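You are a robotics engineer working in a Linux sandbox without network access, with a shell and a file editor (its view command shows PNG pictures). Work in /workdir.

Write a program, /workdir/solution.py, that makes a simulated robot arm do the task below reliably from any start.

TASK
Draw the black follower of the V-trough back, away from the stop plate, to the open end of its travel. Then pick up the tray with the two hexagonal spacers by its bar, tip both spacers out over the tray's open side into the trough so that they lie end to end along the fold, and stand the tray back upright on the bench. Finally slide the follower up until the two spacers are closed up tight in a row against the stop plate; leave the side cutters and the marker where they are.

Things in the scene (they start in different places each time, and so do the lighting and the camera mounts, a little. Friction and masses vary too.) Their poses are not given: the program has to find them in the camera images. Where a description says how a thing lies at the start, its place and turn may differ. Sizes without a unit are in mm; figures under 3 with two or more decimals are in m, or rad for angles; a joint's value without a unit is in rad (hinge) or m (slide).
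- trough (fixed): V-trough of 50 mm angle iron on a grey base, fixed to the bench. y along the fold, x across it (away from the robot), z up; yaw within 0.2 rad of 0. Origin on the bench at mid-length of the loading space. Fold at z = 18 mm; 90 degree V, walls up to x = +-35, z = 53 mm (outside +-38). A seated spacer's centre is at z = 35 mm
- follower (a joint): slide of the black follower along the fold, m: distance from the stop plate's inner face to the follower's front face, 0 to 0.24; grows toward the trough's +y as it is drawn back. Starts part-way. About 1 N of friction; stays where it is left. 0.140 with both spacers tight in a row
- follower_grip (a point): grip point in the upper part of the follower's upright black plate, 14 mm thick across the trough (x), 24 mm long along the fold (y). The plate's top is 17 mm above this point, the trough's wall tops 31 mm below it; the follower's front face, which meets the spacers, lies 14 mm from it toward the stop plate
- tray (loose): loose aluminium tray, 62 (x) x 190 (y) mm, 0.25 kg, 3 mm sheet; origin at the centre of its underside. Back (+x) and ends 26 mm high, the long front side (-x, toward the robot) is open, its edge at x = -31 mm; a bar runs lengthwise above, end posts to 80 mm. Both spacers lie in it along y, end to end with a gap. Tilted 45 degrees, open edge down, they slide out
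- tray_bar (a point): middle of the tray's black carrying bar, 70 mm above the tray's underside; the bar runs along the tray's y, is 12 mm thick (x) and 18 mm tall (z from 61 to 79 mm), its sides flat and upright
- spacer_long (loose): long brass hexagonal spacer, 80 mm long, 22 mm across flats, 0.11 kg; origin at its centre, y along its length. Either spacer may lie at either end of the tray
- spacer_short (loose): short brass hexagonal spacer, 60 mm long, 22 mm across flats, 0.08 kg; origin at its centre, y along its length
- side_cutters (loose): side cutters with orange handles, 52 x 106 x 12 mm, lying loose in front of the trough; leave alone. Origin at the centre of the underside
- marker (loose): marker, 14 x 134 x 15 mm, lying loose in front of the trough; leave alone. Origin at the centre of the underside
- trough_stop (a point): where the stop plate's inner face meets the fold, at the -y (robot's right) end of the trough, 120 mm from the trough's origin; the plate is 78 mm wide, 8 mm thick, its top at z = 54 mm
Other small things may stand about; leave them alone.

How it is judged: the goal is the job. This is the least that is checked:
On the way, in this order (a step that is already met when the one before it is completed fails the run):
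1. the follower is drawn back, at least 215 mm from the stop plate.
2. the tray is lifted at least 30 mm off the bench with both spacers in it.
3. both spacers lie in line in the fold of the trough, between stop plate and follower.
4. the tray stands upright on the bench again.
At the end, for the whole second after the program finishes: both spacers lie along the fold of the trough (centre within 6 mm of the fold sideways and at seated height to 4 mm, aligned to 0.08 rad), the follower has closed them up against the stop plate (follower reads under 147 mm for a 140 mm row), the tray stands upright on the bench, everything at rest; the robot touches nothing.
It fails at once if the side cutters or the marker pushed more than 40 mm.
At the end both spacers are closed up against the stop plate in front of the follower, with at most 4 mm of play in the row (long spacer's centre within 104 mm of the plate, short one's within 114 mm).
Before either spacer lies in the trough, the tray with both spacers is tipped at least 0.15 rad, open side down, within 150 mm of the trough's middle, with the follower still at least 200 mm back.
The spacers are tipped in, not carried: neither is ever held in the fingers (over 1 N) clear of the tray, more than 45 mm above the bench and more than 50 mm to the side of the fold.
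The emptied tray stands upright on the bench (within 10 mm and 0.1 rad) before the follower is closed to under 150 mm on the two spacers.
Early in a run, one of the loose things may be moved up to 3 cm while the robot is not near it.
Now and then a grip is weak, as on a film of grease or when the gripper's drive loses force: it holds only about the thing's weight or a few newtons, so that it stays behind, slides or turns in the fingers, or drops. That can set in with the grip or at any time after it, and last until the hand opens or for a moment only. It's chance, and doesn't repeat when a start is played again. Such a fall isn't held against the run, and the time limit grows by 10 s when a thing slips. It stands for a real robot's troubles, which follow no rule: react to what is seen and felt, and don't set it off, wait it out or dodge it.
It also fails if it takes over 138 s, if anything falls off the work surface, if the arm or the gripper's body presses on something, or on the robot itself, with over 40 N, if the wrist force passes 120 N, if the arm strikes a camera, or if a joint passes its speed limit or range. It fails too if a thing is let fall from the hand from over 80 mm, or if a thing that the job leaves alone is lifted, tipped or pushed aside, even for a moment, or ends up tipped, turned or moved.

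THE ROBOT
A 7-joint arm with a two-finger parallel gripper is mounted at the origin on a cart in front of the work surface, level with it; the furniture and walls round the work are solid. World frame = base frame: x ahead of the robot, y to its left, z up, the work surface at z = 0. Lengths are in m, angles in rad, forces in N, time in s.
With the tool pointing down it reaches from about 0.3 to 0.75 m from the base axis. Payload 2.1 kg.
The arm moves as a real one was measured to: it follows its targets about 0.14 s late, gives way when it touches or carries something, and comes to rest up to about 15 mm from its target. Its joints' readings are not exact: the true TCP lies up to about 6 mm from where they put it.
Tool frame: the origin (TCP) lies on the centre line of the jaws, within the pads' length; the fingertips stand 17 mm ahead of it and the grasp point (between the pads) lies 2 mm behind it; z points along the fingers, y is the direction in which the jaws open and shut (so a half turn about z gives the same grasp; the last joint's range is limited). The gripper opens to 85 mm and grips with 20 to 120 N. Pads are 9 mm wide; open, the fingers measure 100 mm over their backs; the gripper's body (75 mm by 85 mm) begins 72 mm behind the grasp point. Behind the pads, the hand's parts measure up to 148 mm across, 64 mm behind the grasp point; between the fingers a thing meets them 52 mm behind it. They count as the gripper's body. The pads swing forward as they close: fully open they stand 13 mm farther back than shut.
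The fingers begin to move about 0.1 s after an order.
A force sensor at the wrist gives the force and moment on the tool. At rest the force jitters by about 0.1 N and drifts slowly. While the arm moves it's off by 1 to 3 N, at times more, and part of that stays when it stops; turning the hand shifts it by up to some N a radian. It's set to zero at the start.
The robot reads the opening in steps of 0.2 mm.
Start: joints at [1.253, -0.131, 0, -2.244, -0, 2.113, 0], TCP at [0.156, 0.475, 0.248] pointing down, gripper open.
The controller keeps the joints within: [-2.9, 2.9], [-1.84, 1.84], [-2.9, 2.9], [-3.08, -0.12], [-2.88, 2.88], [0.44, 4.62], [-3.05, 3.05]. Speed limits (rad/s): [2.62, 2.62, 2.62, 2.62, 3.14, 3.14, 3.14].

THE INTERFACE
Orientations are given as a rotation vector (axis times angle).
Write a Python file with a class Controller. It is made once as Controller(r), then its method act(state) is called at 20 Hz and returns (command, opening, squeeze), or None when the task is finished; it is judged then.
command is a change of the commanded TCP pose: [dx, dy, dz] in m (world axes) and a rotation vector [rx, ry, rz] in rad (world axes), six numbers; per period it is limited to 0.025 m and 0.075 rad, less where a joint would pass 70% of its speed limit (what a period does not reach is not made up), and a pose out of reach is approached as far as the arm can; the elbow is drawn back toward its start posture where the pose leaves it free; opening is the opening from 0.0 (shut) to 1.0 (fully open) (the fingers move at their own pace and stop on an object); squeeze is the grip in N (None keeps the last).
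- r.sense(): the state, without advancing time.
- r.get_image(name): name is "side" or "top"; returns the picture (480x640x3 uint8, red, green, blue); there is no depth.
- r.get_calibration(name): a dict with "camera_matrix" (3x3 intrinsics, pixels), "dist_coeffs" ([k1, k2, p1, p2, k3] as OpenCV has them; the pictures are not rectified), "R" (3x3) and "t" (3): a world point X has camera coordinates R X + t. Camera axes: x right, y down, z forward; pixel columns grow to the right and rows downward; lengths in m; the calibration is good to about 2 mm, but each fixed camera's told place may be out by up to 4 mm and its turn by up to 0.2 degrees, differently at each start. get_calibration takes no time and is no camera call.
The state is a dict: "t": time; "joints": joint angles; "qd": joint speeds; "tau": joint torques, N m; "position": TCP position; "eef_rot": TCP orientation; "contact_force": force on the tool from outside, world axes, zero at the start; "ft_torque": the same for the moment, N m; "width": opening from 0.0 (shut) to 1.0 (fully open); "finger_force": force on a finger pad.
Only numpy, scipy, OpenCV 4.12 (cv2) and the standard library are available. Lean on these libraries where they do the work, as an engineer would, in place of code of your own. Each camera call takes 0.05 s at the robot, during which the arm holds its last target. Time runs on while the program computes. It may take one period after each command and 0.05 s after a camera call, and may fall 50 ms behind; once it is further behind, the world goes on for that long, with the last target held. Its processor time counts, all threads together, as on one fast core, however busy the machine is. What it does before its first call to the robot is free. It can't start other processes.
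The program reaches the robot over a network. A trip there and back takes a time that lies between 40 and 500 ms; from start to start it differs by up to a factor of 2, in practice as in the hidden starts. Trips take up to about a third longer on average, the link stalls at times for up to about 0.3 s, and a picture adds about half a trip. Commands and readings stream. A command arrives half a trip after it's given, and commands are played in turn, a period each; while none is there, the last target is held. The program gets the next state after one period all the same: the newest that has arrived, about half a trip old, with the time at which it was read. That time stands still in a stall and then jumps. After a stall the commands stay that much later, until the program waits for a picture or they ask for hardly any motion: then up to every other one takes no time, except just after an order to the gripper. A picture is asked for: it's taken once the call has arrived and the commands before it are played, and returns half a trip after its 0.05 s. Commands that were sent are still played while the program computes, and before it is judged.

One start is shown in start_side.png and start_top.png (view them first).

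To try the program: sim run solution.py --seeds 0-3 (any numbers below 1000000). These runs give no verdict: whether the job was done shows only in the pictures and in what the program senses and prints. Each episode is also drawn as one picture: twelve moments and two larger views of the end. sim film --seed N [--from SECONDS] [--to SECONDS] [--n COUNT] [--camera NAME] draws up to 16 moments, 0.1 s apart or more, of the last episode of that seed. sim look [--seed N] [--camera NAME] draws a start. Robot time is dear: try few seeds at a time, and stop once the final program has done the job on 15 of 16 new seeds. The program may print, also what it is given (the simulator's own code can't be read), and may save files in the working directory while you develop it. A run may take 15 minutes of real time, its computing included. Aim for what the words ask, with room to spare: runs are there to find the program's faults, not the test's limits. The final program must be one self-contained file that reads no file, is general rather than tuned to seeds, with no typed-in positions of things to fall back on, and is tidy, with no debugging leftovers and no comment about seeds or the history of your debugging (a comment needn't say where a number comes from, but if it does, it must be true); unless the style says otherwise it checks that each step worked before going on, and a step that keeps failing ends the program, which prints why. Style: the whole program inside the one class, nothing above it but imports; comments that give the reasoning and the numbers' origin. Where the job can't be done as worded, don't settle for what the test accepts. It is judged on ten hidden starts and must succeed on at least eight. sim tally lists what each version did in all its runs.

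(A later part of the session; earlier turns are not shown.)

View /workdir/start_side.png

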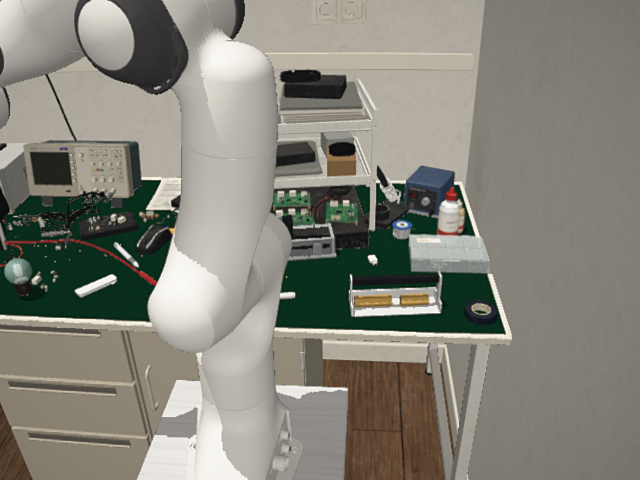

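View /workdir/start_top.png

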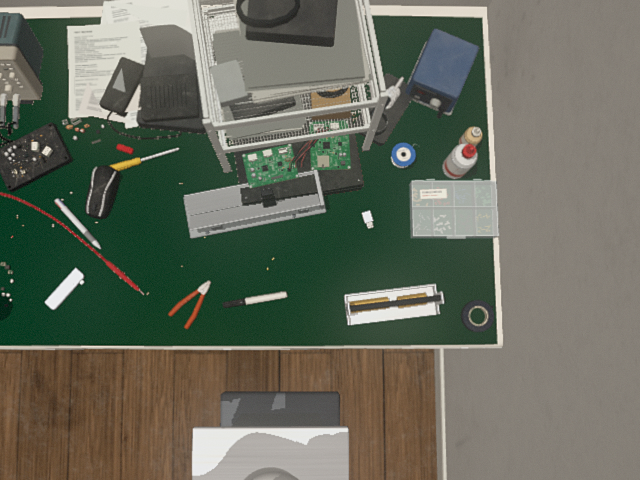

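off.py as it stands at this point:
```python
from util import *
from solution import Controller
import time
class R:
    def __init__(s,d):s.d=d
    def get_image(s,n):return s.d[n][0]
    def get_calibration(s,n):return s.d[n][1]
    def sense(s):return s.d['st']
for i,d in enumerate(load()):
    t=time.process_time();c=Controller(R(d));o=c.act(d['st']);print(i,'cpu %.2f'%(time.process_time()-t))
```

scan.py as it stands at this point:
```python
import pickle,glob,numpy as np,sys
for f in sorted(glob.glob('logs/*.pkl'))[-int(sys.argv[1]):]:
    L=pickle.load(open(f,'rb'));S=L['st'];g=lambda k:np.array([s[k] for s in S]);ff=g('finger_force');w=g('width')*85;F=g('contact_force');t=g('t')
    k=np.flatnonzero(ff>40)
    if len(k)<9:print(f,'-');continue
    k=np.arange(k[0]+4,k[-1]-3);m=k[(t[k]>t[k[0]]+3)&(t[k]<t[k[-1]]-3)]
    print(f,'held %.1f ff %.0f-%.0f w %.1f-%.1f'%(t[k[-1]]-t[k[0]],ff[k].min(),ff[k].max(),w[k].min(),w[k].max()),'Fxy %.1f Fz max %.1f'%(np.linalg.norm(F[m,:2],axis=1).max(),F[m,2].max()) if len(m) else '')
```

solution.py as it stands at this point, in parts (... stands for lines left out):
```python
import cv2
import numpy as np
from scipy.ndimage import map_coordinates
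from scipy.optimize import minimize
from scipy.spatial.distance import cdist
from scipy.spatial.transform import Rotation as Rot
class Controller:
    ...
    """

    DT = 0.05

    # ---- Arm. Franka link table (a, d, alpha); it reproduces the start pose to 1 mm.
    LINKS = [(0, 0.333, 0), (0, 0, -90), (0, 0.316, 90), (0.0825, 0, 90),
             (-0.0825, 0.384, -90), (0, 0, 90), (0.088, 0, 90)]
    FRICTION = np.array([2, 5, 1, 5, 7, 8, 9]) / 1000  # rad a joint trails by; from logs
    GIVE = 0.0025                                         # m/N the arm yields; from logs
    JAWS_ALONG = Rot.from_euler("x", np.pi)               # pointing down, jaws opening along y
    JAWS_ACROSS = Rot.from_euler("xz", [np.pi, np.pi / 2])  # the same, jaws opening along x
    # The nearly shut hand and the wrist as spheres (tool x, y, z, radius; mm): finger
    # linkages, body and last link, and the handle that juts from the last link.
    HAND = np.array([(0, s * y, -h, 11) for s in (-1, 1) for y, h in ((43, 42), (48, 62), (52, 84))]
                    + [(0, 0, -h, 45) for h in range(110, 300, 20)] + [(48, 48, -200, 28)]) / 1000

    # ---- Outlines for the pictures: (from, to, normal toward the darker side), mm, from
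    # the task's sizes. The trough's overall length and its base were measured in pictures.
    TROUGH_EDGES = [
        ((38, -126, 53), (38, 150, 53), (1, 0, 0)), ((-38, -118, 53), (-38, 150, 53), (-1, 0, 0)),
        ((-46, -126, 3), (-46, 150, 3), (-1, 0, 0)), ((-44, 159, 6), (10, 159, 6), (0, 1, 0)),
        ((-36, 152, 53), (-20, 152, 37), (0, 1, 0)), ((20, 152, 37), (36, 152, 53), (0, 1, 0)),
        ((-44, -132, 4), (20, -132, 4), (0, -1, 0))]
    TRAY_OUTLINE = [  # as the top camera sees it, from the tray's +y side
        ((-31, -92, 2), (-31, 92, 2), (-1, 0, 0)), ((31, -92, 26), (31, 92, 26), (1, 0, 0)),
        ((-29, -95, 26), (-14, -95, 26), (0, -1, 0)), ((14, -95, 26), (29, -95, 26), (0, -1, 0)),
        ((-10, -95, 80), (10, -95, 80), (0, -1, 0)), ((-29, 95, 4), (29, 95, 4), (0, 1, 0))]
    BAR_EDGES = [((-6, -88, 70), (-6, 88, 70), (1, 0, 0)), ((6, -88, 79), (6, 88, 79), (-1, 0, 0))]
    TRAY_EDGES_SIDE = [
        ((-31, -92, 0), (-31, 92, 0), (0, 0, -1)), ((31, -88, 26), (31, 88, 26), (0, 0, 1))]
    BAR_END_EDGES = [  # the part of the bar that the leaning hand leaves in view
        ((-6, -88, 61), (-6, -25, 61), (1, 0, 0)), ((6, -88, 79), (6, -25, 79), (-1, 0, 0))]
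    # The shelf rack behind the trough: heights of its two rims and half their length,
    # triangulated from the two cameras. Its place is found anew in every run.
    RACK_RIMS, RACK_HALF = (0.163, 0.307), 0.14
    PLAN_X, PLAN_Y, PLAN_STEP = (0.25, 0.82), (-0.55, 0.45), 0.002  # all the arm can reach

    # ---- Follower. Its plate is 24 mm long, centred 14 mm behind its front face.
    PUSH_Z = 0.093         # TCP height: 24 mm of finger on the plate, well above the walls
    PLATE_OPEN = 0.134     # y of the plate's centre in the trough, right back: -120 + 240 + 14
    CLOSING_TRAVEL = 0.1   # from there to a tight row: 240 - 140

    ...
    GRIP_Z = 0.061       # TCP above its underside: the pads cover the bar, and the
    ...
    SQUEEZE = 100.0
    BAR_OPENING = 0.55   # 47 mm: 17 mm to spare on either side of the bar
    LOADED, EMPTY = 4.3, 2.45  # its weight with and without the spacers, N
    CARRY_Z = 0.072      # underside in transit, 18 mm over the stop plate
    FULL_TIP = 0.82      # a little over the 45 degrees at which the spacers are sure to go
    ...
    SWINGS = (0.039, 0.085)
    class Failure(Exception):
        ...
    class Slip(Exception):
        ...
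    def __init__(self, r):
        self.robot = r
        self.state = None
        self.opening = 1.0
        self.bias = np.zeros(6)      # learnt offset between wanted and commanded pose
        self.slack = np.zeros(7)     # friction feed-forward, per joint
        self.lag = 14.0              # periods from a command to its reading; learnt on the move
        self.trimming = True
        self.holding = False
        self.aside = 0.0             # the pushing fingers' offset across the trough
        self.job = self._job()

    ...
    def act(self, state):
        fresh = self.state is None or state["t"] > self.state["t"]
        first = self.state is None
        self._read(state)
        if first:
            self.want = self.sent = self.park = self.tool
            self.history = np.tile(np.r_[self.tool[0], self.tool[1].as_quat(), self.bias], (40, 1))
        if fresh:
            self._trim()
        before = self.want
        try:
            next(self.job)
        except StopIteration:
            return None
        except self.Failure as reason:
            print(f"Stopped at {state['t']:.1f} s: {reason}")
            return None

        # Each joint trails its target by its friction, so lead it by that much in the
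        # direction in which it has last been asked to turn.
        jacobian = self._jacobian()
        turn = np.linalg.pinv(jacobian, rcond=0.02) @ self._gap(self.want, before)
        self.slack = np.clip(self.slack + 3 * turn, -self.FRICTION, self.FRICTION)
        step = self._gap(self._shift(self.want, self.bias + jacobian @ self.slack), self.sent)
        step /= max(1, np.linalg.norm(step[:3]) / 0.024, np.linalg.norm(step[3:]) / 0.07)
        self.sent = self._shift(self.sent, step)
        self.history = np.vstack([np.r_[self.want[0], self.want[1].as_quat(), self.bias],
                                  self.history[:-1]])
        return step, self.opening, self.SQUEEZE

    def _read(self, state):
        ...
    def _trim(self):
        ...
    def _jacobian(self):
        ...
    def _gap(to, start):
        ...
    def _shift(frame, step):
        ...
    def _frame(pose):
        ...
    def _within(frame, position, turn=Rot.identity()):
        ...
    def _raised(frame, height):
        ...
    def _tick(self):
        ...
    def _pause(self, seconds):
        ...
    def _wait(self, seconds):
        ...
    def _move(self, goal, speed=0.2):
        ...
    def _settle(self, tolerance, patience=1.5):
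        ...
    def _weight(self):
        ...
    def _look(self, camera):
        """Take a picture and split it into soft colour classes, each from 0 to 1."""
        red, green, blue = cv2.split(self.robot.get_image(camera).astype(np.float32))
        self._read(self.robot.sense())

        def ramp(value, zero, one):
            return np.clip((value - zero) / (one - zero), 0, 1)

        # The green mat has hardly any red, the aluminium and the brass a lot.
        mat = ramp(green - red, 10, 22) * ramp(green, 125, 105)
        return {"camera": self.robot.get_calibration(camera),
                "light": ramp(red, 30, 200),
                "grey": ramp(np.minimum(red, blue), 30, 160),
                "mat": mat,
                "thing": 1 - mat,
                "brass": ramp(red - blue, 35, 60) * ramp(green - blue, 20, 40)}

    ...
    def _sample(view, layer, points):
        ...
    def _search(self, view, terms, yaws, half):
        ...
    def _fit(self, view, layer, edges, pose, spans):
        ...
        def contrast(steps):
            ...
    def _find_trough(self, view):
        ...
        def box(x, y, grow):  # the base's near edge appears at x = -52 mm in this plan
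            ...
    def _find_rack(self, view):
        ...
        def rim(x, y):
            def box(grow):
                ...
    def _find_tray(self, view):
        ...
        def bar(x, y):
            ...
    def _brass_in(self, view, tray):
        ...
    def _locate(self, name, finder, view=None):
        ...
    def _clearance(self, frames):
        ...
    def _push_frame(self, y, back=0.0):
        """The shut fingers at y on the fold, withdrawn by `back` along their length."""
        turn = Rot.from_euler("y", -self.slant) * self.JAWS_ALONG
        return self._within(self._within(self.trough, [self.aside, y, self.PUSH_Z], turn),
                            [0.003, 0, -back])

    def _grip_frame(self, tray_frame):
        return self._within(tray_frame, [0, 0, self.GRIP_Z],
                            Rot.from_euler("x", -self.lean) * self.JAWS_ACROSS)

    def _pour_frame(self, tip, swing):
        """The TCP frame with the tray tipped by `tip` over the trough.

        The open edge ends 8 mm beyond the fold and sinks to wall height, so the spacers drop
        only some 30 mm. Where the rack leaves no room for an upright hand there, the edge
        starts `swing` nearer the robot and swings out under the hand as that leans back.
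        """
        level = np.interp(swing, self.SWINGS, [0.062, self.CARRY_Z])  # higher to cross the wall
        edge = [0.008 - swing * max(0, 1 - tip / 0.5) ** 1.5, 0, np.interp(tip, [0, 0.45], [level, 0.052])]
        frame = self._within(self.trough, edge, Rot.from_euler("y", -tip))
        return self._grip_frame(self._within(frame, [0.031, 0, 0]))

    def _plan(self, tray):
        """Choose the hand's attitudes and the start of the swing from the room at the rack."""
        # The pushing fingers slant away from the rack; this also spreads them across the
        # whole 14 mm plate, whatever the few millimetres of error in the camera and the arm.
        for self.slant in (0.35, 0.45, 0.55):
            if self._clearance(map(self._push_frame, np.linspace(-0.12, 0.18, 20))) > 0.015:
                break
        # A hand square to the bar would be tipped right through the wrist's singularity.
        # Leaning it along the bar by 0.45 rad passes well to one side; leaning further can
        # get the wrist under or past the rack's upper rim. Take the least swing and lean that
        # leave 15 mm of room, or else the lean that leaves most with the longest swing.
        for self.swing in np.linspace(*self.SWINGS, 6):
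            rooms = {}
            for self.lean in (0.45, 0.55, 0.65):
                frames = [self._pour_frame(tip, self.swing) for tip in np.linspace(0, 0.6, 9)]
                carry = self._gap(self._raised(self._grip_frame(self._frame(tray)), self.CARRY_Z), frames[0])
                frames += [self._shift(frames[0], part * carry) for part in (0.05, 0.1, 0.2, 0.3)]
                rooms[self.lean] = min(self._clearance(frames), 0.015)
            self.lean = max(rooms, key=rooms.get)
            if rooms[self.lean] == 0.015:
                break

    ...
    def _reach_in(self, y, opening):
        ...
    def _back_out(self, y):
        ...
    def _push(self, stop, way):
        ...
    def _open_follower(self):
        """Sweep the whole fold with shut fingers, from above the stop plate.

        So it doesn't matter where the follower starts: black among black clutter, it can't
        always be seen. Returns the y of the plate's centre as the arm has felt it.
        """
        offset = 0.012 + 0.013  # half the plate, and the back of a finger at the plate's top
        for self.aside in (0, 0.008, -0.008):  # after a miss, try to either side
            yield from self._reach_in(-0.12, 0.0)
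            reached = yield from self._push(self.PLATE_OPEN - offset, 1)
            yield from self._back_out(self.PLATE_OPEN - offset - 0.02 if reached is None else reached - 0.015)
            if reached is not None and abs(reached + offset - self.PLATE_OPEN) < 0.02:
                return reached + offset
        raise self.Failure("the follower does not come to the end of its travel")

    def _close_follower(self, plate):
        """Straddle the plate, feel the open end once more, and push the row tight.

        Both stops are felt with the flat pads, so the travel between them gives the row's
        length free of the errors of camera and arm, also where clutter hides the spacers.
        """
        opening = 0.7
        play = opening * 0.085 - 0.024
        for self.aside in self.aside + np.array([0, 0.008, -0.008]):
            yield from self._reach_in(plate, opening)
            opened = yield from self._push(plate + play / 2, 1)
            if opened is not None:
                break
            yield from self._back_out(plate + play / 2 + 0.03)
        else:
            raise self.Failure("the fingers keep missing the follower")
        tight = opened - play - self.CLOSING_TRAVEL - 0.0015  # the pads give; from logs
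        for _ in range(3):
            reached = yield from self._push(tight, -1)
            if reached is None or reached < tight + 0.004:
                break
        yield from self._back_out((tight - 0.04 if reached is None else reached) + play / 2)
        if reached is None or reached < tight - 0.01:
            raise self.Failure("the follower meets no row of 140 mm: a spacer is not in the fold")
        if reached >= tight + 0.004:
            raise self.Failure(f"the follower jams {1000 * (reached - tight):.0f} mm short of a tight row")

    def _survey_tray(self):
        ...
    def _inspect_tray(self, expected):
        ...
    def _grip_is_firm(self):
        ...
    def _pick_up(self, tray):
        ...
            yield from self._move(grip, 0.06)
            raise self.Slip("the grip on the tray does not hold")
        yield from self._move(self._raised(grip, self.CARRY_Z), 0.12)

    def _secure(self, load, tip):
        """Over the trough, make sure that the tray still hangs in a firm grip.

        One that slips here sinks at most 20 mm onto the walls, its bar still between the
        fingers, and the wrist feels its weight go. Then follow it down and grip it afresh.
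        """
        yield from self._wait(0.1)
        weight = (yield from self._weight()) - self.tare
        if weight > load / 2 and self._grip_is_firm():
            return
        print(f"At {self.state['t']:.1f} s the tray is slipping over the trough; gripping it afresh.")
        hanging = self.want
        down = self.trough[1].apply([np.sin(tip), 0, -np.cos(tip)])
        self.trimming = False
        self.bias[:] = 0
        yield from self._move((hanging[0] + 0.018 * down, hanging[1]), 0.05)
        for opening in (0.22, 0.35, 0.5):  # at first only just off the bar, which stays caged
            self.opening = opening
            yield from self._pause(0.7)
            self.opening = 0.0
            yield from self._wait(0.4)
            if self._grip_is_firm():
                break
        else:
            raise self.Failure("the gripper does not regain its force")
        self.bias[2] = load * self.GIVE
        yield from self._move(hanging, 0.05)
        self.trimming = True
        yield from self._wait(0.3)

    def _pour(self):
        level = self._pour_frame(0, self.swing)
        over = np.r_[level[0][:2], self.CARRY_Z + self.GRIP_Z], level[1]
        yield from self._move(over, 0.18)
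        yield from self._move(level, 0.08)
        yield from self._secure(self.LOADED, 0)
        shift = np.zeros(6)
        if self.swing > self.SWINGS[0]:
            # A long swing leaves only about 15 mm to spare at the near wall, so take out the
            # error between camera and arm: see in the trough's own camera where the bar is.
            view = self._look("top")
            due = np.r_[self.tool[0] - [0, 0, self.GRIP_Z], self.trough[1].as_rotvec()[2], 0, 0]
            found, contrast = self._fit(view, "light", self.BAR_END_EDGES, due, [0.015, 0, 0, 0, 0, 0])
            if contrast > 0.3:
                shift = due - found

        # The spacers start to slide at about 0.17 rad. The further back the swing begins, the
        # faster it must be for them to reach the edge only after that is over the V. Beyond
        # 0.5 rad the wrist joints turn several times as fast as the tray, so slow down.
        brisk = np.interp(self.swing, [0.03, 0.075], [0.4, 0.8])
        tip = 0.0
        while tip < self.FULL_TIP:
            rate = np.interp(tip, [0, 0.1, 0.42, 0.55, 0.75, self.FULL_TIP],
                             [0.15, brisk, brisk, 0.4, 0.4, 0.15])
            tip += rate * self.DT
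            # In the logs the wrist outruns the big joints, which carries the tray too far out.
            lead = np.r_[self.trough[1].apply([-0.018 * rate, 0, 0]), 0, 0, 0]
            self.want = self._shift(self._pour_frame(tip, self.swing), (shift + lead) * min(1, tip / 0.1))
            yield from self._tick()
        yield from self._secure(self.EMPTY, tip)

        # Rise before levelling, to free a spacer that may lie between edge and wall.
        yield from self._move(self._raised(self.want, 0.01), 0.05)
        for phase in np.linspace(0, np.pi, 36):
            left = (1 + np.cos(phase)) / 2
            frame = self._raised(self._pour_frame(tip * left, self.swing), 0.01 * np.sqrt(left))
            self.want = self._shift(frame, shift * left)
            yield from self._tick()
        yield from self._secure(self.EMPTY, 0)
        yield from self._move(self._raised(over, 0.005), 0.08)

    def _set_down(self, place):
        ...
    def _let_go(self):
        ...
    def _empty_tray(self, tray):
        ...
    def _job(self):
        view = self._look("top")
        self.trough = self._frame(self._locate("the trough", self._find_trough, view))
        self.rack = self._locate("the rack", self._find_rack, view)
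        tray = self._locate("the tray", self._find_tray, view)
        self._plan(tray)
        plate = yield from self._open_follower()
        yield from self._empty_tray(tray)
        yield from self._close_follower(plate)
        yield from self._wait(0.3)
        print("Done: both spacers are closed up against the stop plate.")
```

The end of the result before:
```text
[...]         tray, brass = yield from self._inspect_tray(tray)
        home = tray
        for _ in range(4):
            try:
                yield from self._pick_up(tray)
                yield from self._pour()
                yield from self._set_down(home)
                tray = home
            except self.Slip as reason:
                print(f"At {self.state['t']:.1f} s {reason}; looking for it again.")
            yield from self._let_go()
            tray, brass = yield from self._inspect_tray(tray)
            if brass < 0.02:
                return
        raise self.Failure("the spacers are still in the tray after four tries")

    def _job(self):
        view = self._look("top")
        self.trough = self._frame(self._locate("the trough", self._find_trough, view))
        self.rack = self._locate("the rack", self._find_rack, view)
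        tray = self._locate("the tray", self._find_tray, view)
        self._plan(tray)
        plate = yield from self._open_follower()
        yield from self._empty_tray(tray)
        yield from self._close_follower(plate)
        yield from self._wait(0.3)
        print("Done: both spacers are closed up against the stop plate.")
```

```bash
cd /workdir; python3 - <<'E'
s=open('solution.py').read()
def sub(a,b):
    global s
    assert a in s,a
    s=s.replace(a,b)
sub('''    FRICTION = np.array([2, 5, 1, 5, 7, 8, 9]) / 1000  # rad a joint trails by; from logs
    GIVE = 0.0025                                         # m/N the arm yields; from logs
    JAWS_ALONG = Rot.from_euler("x", np.pi)               #''','''    FRICTION = np.array([2, 5, 1, 5, 7, 8, 9]) / 1000       # rad a joint trails by; fitted to logs
    GIVE = 0.0025                                           # m/N the arm yields; from logs
    JAWS_ALONG = Rot.from_euler("x", np.pi)                 #''')
sub("and the handle that juts from the last link.","and the handle that juts from the last link. Estimated\n    # from the task's sizes and the pictures.")
sub("# all the arm can reach","# the area that is searched")
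sub('''        self.state = None
        self.opening = 1.0
''','''        self.state = self.tool = self.force = None   # the newest reading
        self.want = self.sent = self.park = None     # TCP frames: wanted, commanded, at the start
        self.history = None          # wanted frames and biases of the last 2 s, newest first
        self.opening = 1.0
''')
sub('''across the trough
        self.job''','''across the trough
        self.tare = 0.0              # what the wrist reads as weight with the hand empty
        self.trough = self.rack = None               # found in the first picture
        self.slant = self.lean = self.swing = None   # chosen in _plan
        self.job''')
sub('''        fresh = self.state is None or state["t"] > self.state["t"]
        first = self.state is None
''','''        first = self.state is None
        fresh = first or state["t"] > self.state["t"]
''')
sub('''        self._read(self.robot.sense())
''','''        self._read(self.robot.sense())
        self.history[:] = self.history[0]  # the arm has caught up with all commands meanwhile
''')
sub('''        for self.slant in (0.35, 0.45, 0.55):
''','''        for slant in (0.35, 0.45, 0.55):
            self.slant = slant
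''')
sub('''        for self.swing in np.linspace(*self.SWINGS, 6):
            rooms = {}
            for self.lean in (0.45, 0.55, 0.65):
                frames = [self._pour_frame(tip, self.swing) for tip in np.linspace(0, 0.6, 9)]
                carry = self._gap(self._raised(self._grip_frame(self._frame(tray)), self.CARRY_Z), frames[0])
                frames += [self._shift(frames[0], part * carry) for part in (0.05, 0.1, 0.2, 0.3)]
                rooms[self.lean] = min(self._clearance(frames), 0.015)
            self.lean = max(rooms, key=rooms.get)
            if rooms[self.lean] == 0.015:
                break
''','''        for swing in np.linspace(*self.SWINGS, 6):
            rooms = {}
            for lean in (0.45, 0.55, 0.65):
                self.swing, self.lean = swing, lean
                frames = [self._pour_frame(tip) for tip in np.linspace(0, 0.6, 9)]
                lifted = self._raised(self._grip_frame(self._frame(tray)), self.CARRY_Z)
                carry = self._gap(lifted, frames[0])
                frames += [self._shift(frames[0], part * carry) for part in (0.05, 0.1, 0.2, 0.3)]
                rooms[lean] = min(self._clearance(frames), 0.015)
            self.lean = max(rooms, key=rooms.get)
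            if rooms[self.lean] == 0.015:
                return
        print(f"Little room at the rack ({1000 * rooms[self.lean]:.0f} mm); the hand may brush it.")
''')
sub("def _pour_frame(self, tip, swing)","def _pour_frame(self, tip)")
sub("starts `swing` nearer","starts self.swing nearer")
sub('''        level = np.interp(swing, self.SWINGS, [0.062, self.CARRY_Z])  # higher to cross the wall
        edge = [0.008 - swing * max(0, 1 - tip / 0.5) ** 1.5, 0, np.interp(tip, [0, 0.45], [level, 0.052])]
''','''        level = np.interp(self.swing, self.SWINGS, [0.062, self.CARRY_Z])  # higher to cross the wall
        edge = [0.008 - self.swing * max(0, 1 - tip / 0.5) ** 1.5, 0,
                np.interp(tip, [0, 0.45], [level, 0.052])]
''')
sub("_pour_frame(0, self.swing)","_pour_frame(0)");sub("_pour_frame(tip, self.swing)","_pour_frame(tip)");sub("_pour_frame(tip * left, self.swing)","_pour_frame(tip * left)")
sub('"""The shut fingers at y','"""The fingers at y')
sub('''        for self.aside in (0, 0.008, -0.008):  # after a miss, try to either side
''','''        for aside in (0, 0.008, -0.008):  # after a miss, try to either side
            self.aside = aside
''')
sub('''        for self.aside in self.aside + np.array([0, 0.008, -0.008]):
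''','''        for aside in self.aside + np.array([0, 0.008, -0.008]):
            self.aside = aside
''')
sub('''mm short of a tight row")
''','''mm short of a tight row")
        return 0.14 + reached - tight
''')
sub("        yield from self._close_follower(plate)","        row = yield from self._close_follower(plate)")
sub('print("Done: both spacers are closed up against the stop plate.")','print(f"Done: the spacers are closed up against the stop plate, a row of {1000 * row:.1f} mm.")')
sub("One that slips here sinks at most 20 mm","One that slips here sinks 10 to 20 mm")
open('solution.py','w').write(s)
E
python3 off.py | tail -5; sed -n 306,392p solution.py; time sim run solution.py --seeds 1000-1007
```

```text
15 cpu 1.19
16 cpu 1.19
17 cpu 1.16
18 cpu 1.27
19 cpu 1.14
                steps = scan[contrast(scan).argmax()]
            simplex = steps + np.vstack([np.zeros(len(free)), 0.4 * np.eye(len(free))])
            steps = minimize(lambda s: -contrast(s)[0], steps, method="Nelder-Mead",
                             options={"initial_simplex": simplex, "xatol": 0.05, "fatol": 1e-3}).x
        return pose + steps @ unit, contrast(steps)[0]

    def _find_trough(self, view):
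        """A grey outline with no mat inside; clutter may cover over half of it."""
        def box(x, y, grow):  # the base's near edge appears at x = -52 mm in this plan
            return (abs(x + 0.007) < 0.045 + grow) & (abs(y - 0.011) < 0.141 + grow)

        pose, _ = self._search(view, [
            ("grey", 0.053, lambda x, y: [(1, box(x, y, 0) ^ box(x, y, -0.006)),
                                          (-1, box(x, y, 0) ^ box(x, y, 0.006))]),
            ("mat", 0.053, lambda x, y: [(-1, box(x, y, 0))])],
            np.arange(-0.24, 0.25, 0.03), (0.096, 0.176))
        pose, contrast = self._fit(view, "grey", self.TROUGH_EDGES, pose, [0.024, 0.012, 0, 0.03, 0, 0])
        return pose if contrast > 0.25 else None

    def _find_rack(self, view):
        """Points on the rack's front: the two white shelf rims and the legs."""
        def rim(x, y):
            def box(grow):
                return (x > -grow) & (x < 0.045) & (abs(y) < self.RACK_HALF + grow)
            return [(1, box(0) ^ box(-0.006)),
                    (-1, (box(0.008) ^ box(0.002)) | (box(-0.008) ^ box(-0.014)))]

        pose, score = self._search(view, [("light", z, rim) for z in self.RACK_RIMS],
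                                   np.arange(-0.3, 0.31, 0.03), (0.08, 0.16))
        if score < 0.4:
            return None
        half, lines = self.RACK_HALF, []
        for z in self.RACK_RIMS:  # a rim is 20 mm deep
            for depth in (0.004, 0.018):
                lines += [((0, -half, z - depth), (0, half, z - depth)),
                          ((0, half, z - depth), (0.1, half, z - depth))]
        lines += [((0, y, 0.1), (0, y, 0.33)) for y in (-half - 0.008, half + 0.008)]
        return self._within(self._frame(pose), np.vstack([np.linspace(*line, 40) for line in lines]))[0]

    def _find_tray(self, view):
        """The tray standing upright on the bench: a dark bar between light flanks."""
        def bar(x, y):
            around = (abs(x) < 0.02) & (abs(y) < 0.1)
            return [(1, around & ~((abs(x) < 0.008) & (abs(y) < 0.092))),
                    (-1, (abs(x) < 0.005) & (abs(y) < 0.092))]

        pose, _ = self._search(view, [
            ("light", 0.079, bar),
            ("mat", 0.079, lambda x, y: [(-1, (abs(x) < 0.02) & (abs(y) < 0.09))])],
            np.arange(-0.6, 0.61, 0.04), (0.08, 0.112))
        # Posts and shadows make false ends in the brightness, so fit the outline against the
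        # mat. The brightness then confirms that floor and bar lie as in an upright tray.
        pose, _ = self._fit(view, "thing", self.TRAY_OUTLINE, pose, [0.009, 0.015, 0, 0.03, 0, 0])
        pose, contrast = self._fit(view, "light", self.TRAY_OUTLINE[:2] + self.BAR_EDGES, pose,
                                   [0.003, 0, 0, 0.015, 0, 0])
        return pose if contrast > 0.45 else None

    def _brass_in(self, view, tray):
        """The length of the tray along which brass shows beside the bar."""
        grid = np.mgrid[-0.028:0.029:0.002, -0.09:0.091:0.002, 0.014:0.015][..., 0]
        points = self._within(self._frame(tray), grid.reshape(3, -1).T)[0]
        brass = self._sample(view, "brass", points).reshape(grid.shape[1:])
        return 0.002 * np.count_nonzero(brass.sum(axis=0) > 1)

    def _locate(self, name, finder, view=None):
        for _ in range(3):
            found = finder(view or self._look("top"))
            if found is not None:
                return found
            view = None
        raise self.Failure(f"cannot find {name} in the top view")

    # ------------------------------------------------------------------ planning

    def _clearance(self, frames):
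        """The least distance between the hand and the rack over some TCP frames."""
        return min((cdist(self.rack, self._within(frame, self.HAND[:, :3])[0]) - self.HAND[:, 3]).min()
                   for frame in frames)

    def _push_frame(self, y, back=0.0):
        """The fingers at y on the fold, withdrawn by `back` along their length."""
        turn = Rot.from_euler("y", -self.slant) * self.JAWS_ALONG
        return self._within(self._within(self.trough, [self.aside, y, self.PUSH_Z], turn),
                            [0.003, 0, -back])

    def _grip_frame(self, tray_frame):
        return self._within(tray_frame, [0, 0, self.GRIP_Z],
seed 1000: ran (64.77 s, 0.58 s of it while the program computed)
  peaks (forces smoothed over 0.04 s; joint_speed as a share of its limit): {'wrist_N': 9.66, 'joint_speed': 0.46}
  printed:
    Done: the spacers are closed up against the stop plate, a row of 140.1 mm.
seed 1001: ran (65.45 s, 0.62 s of it while the program computed)
  peaks (forces smoothed over 0.04 s; joint_speed as a share of its limit): {'wrist_N': 11.01, 'joint_speed': 0.62}
  printed:
    At 31.4 s the tray is slipping over the trough; gripping it afresh.
    Done: the spacers are closed up against the stop plate, a row of 139.8 mm.
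seed 1002: ran (65.44 s, 0.58 s of it while the program computed)
  peaks (forces smoothed over 0.04 s; joint_speed as a share of its limit): {'wrist_N': 9.71, 'joint_speed': 0.4}
  printed:
    Done: the spacers are closed up against the stop plate, a row of 140.0 mm.
seed 1003: ran (66.41 s, 0.62 s of it while the program computed)
  peaks (forces smoothed over 0.04 s; joint_speed as a share of its limit): {'wrist_N': 11.04, 'joint_speed': 0.44}
  printed:
    Done: the spacers are closed up against the stop plate, a row of 139.6 mm.
seed 1004: ran (65.23 s, 0.58 s of it while the program computed)
  peaks (forces smoothed over 0.04 s; joint_speed as a share of its limit): {'wrist_N': 13.0, 'joint_speed': 0.5}
  printed:
    Done: the spacers are closed up against the stop plate, a row of 140.0 mm.
seed 1005: ran (66.88 s, 0.59 s of it while the program computed)
  peaks (forces smoothed over 0.04 s; joint_speed as a share of its limit): {'wrist_N': 13.52, 'joint_speed': 0.48}
  printed:
    Done: the spacers are closed up against the stop plate, a row of 139.8 mm.
seed 1006: ran (72.34 s, 0.52 s of it while the program computed)
  peaks (forces smoothed over 0.04 s; joint_speed as a share of its limit): {'wrist_N': 11.26, 'joint_speed': 0.45}
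  printed:
    At 33.4 s the tray is slipping over the trough; gripping it afresh.
    At 40.8 s the tray is slipping over the trough; gripping it afresh.
    Done: the spacers are closed up against the stop plate, a row of 139.9 mm.
seed 1007: ran (63.73 s, 0.68 s of it while the program computed)
  peaks (forces smoothed over 0.04 s; joint_speed as a share of its limit): {'wrist_N': 9.14, 'joint_speed': 0.37}
  printed:
    Little room at the rack (15 mm); the hand may brush it.
    Done: the spacers are closed up against the stop plate, a row of 140.1 mm.
seed 1000 drawn, picture: /workdir/pics/film_55_1000.png
seed 1001 drawn, picture: /workdir/pics/film_55_1001.png
seed 1002 drawn, picture: /workdir/pics/film_55_1002.png
seed 1003 drawn, picture: /workdir/pics/film_55_1003.png
seed 1004 drawn, picture: /workdir/pics/film_55_1004.png
seed 1005 drawn, picture: /workdir/pics/film_55_1005.png
seed 1006 drawn, picture: /workdir/pics/film_55_1006.png
seed 1007 drawn, picture: /workdir/pics/film_55_1007.png
8 run

real	8m47.031s
user	0m0.064s
sys	0m0.033s
```

```bash
cd /workdir; cat solution.py wrap.txt > dev.py; sim run dev.py --seeds 1001,1006; f=$(ls -t logs | head -2 | sed 's/.pkl//'); set -- $f; python3 plot.py $1 18 50; cp /tmp/p.png /tmp/p1.png; python3 plot.py $2 18 50
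```

View /tmp/p1.png

View /tmp/p.png

```text
seed 1001: ran (64.15 s, 0.88 s of it while the program computed)
  peaks (forces smoothed over 0.04 s; joint_speed as a share of its limit): {'wrist_N': 13.68, 'joint_speed': 0.63}
  printed:
    log 222890_3434
    At 31.8 s the tray is slipping over the trough; gripping it afresh.
    Done: the spacers are closed up against the stop plate, a row of 139.7 mm.
seed 1006: ran (73.78 s, 0.62 s of it while the program computed)
  peaks (forces smoothed over 0.04 s; joint_speed as a share of its limit): {'wrist_N': 11.06, 'joint_speed': 0.45}
  printed:
    log 222890_3436
    At 33.4 s the tray is slipping over the trough; gripping it afresh.
    At 40.8 s the tray is slipping over the trough; gripping it afresh.
    Done: the spacers are closed up against the stop plate, a row of 139.9 mm.
seed 1001 drawn, picture: /workdir/pics/film_57_1001.png
seed 1006 drawn, picture: /workdir/pics/film_57_1006.png
2 run
```

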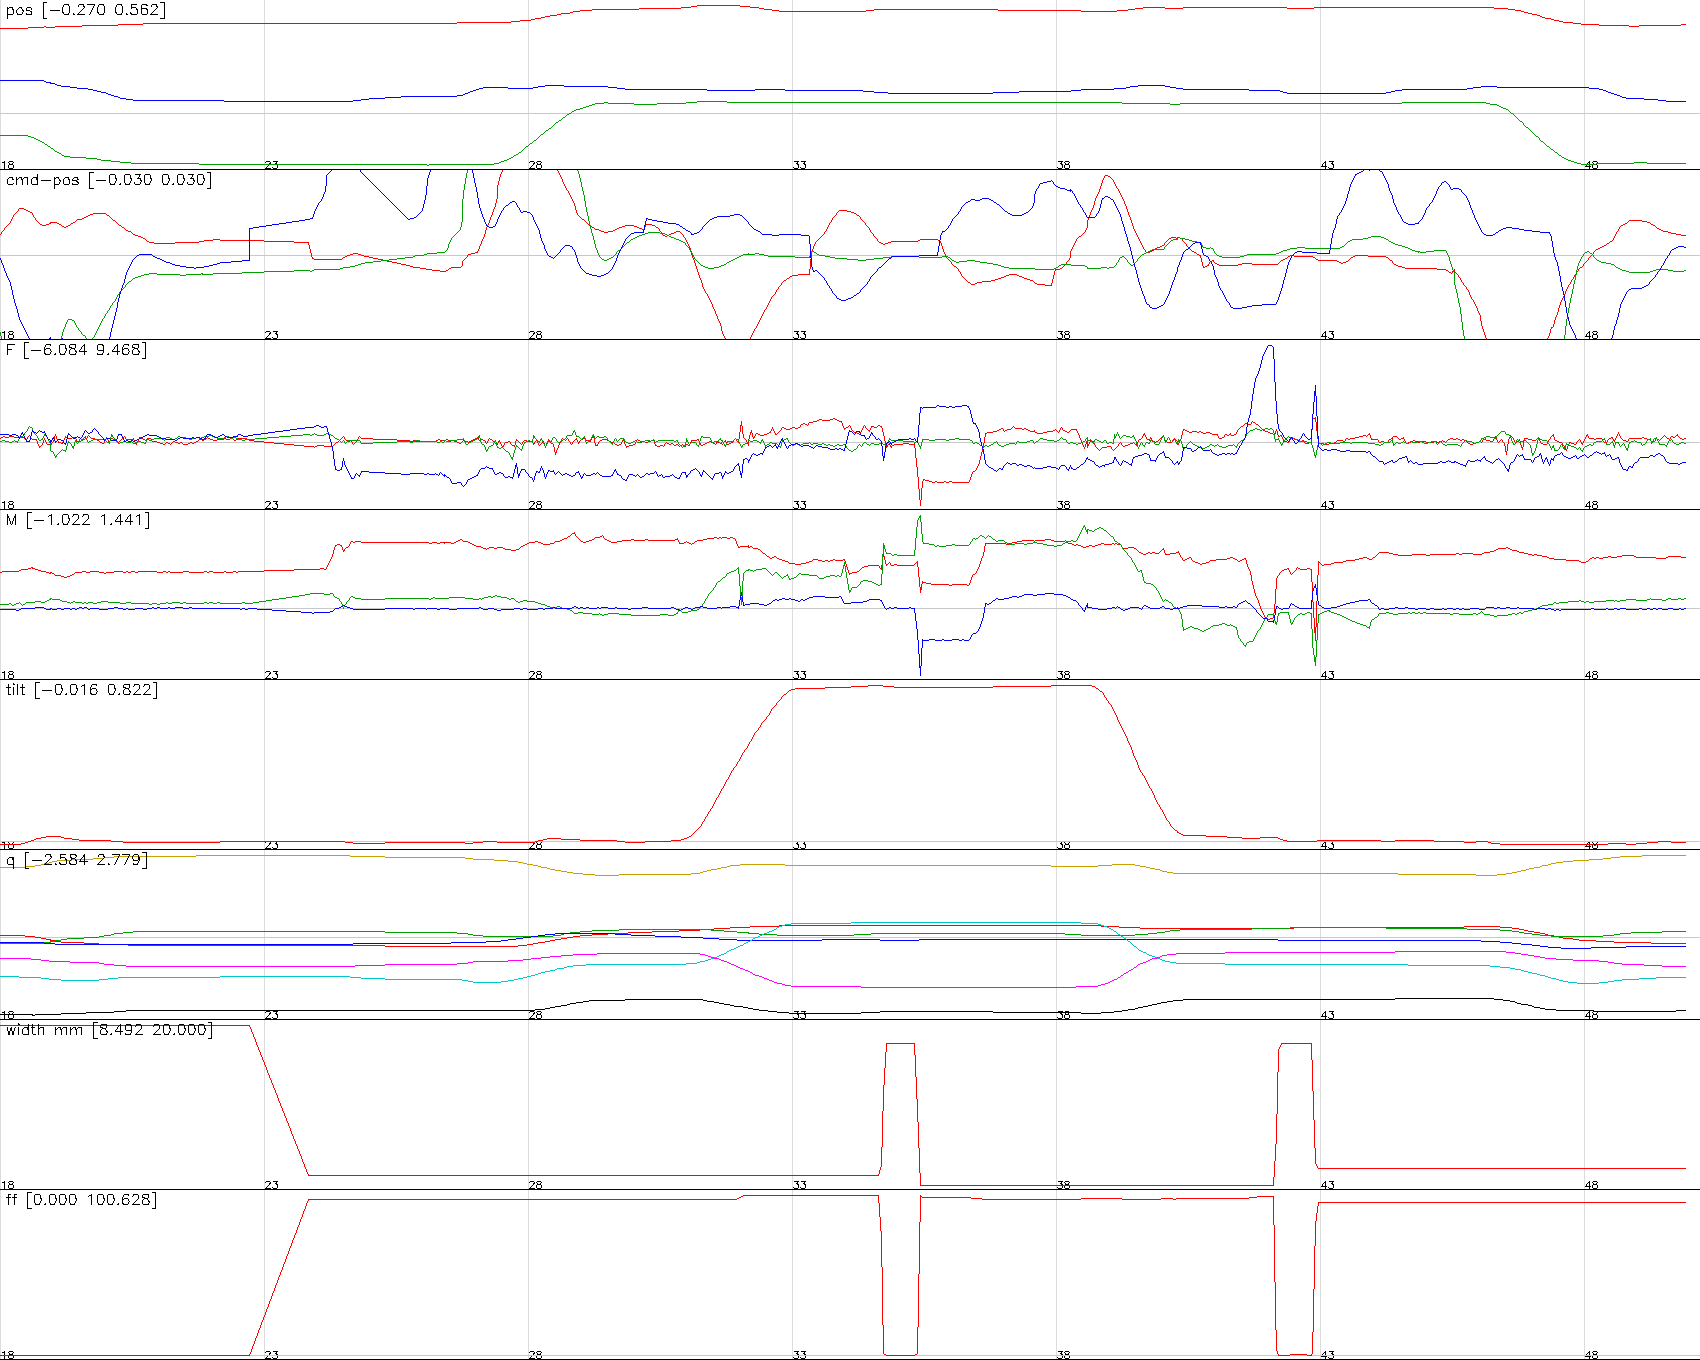

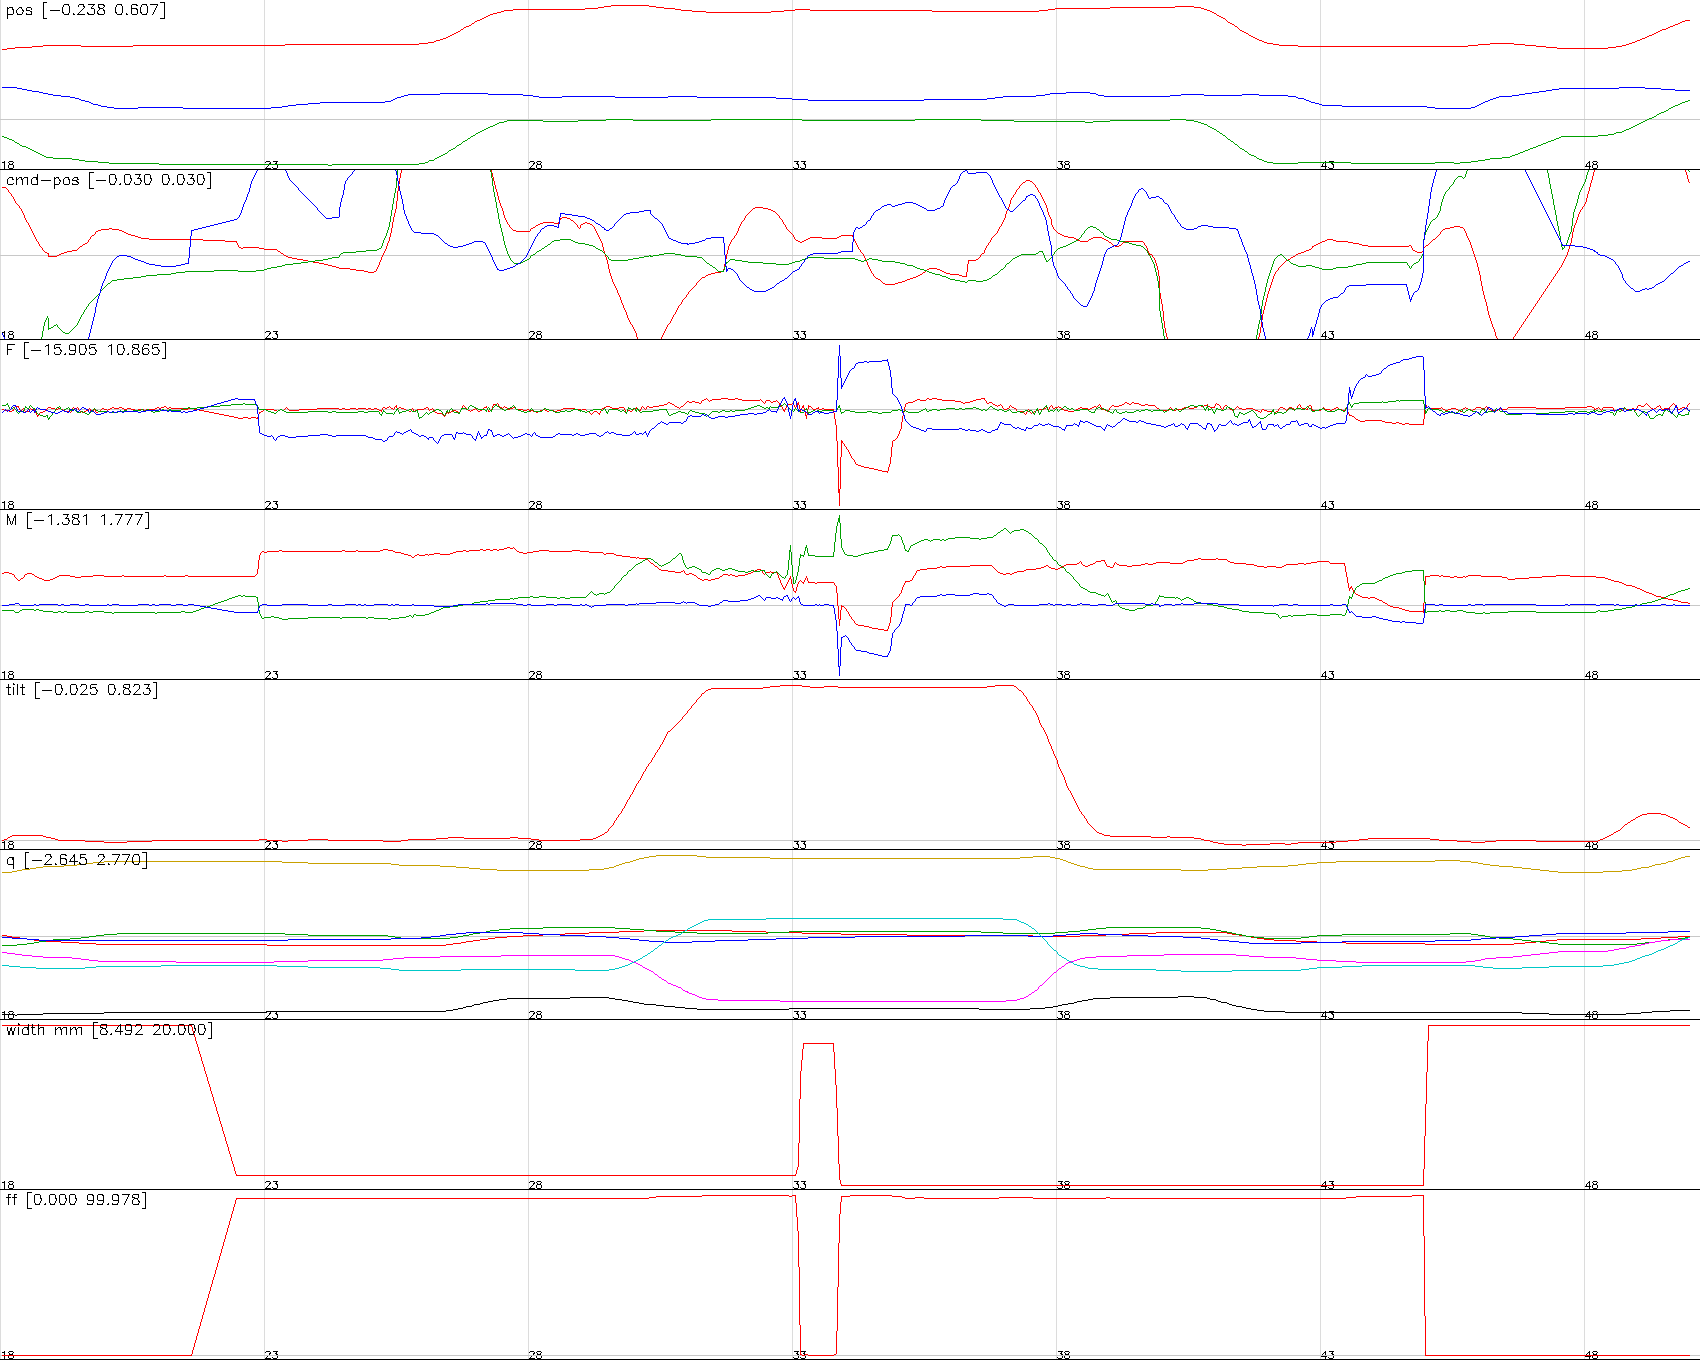

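```bash
cd /workdir; python3 - <<'E'
s=open('solution.py').read()
def rep(a,b,new):
    global s
    i=s.index(a);j=s.index(b,i);s=s[:i]+new+s[j:]
def sub(a,b):
    global s
    assert a in s,a
    s=s.replace(a,b)
rep("        The open edge ends 8 mm","        frame = self._within(self.trough, edge",'''        By 0.5 rad the open edge is 8 mm beyond the fold and down at wall height, so the spacers
        drop only some 30 mm; then it draws 6 mm further off, clear of the seated spacers. It
        starts self.swing nearer the robot and swings out under the hand as that leans back,
        since the rack may leave no room for an upright hand beyond the fold.
        """
        level = np.interp(self.swing, self.SWINGS, [0.062, self.CARRY_Z])  # higher to cross the wall
        out = np.interp(tip, [0.5, self.FULL_TIP], [0.008, 0.014])
        edge = [out - self.swing * max(0, 1 - tip / 0.5) ** 1.5, 0, np.interp(tip, [0, 0.45], [level, 0.055])]
''')
rep("        shift = np.zeros(6)\n        if self.swing","        # The spacers start",'''
        # Camera and arm may disagree by 10 mm across the trough, and a long swing has only
        # about 15 mm to spare. So see where the bar is in the camera that found the trough.
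        view = self._look("top")
        due = np.r_[self.tool[0] - [0, 0, self.GRIP_Z], self.trough[1].as_rotvec()[2], 0, 0]
        found, contrast = self._fit(view, "light", self.BAR_END_EDGES, due, [0.015, 0, 0, 0, 0, 0])
        shift = due - found if contrast > 0.3 else np.zeros(6)

''')
sub('''            # In the logs the wrist outruns the big joints, which carries the tray too far out.
            lead = np.r_[self.trough[1].apply([-0.018 * rate, 0, 0]), 0, 0, 0]
''','''            # Early in the tip the wrist outruns the big joints, which carries the tray too far
            # out: in the logs by about 18 mm for each rad/s.
            overrun = rate * np.interp(tip, [0.45, 0.7], [0.018, 0])
            lead = np.r_[self.trough[1].apply([-overrun, 0, 0]), 0, 0, 0]
''')
sub('''        print(f"Little room at the rack ({1000 * rooms[self.lean]:.0f} mm); the hand may brush it.")''','''        if rooms[self.lean] < 0.006:  # within the arm's error
            print(f"Little room at the rack ({1000 * rooms[self.lean]:.0f} mm); the hand may brush it.")''')
sub('''        print(f"At {self.state['t']:.1f} s the tray is slipping over the trough; gripping it afresh.")''','''        print(f"At {self.state['t']:.1f} s the tray does not hang firmly; gripping it afresh.")''')
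open('solution.py','w').write(s)
E
awk 'length>112{print FILENAME": "FNR}' solution.py
(cat solution.py | sed 's/^        shift = due - found if.*/&; print("gate",shift.round(4),contrast)/; s/^        if weight > load \/ 2 and/        print("secure",round(weight,2))\n&/'; cat wrap.txt) > dev.py; sim run dev.py --seeds 1001,1006,9,51; python3 scan.py 4
```

```text
seed 1001: ran (60.94 s, 0.52 s of it while the program computed)
  peaks (forces smoothed over 0.04 s; joint_speed as a share of its limit): {'wrist_N': 10.02, 'joint_speed': 0.61}
  printed:
    log 223232_3517
    secure 4.38
    gate [0.0043 0.     0.     0.     0.     0.    ] 0.60647076
    secure 2.47
    secure 2.85
    Done: the spacers are closed up against the stop plate, a row of 139.8 mm.
seed 1006: ran (63.64 s, 0.57 s of it while the program computed)
  peaks (forces smoothed over 0.04 s; joint_speed as a share of its limit): {'wrist_N': 9.74, 'joint_speed': 0.44}
  printed:
    log 223232_3521
    secure 3.86
    gate [0.0038 0.     0.     0.     0.     0.    ] 0.6954878
    secure 2.25
    secure 2.33
    Done: the spacers are closed up against the stop plate, a row of 139.9 mm.
seed 9: ran (60.32 s, 0.6 s of it while the program computed)
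  peaks (forces smoothed over 0.04 s; joint_speed as a share of its limit): {'wrist_N': 9.67, 'joint_speed': 0.61}
  printed:
    log 223232_3520
    secure 4.52
    gate [-0.0021  0.      0.      0.      0.      0.    ] 0.52664787
    secure 2.36
    secure 2.73
    Done: the spacers are closed up against the stop plate, a row of 139.5 mm.
seed 51: ran (65.47 s, 0.68 s of it while the program computed)
  peaks (forces smoothed over 0.04 s; joint_speed as a share of its limit): {'wrist_N': 12.36, 'joint_speed': 0.42}
  printed:
    log 223232_3522
    secure 3.72
    gate [0.006 0.    0.    0.    0.    0.   ] 0.68831176
    secure 2.42
    secure 2.5
    Done: the spacers are closed up against the stop plate, a row of 139.6 mm.
seed 9 drawn, picture: /workdir/pics/film_61_9.png
seed 51 drawn, picture: /workdir/pics/film_61_51.png
seed 1001 drawn, picture: /workdir/pics/film_61_1001.png
seed 1006 drawn, picture: /workdir/pics/film_61_1006.png
4 run
logs/223232_3517.pkl held 18.9 ff 98-101 w 9.2-9.2 Fxy 1.5 Fz max -1.8
logs/223232_3520.pkl held 18.0 ff 98-101 w 9.4-9.4 Fxy 2.0 Fz max -0.5
logs/223232_3521.pkl held 19.2 ff 98-100 w 9.2-9.2 Fxy 1.8 Fz max -0.9
logs/223232_3522.pkl held 19.0 ff 98-103 w 9.4-9.7 Fxy 1.8 Fz max -1.5
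```

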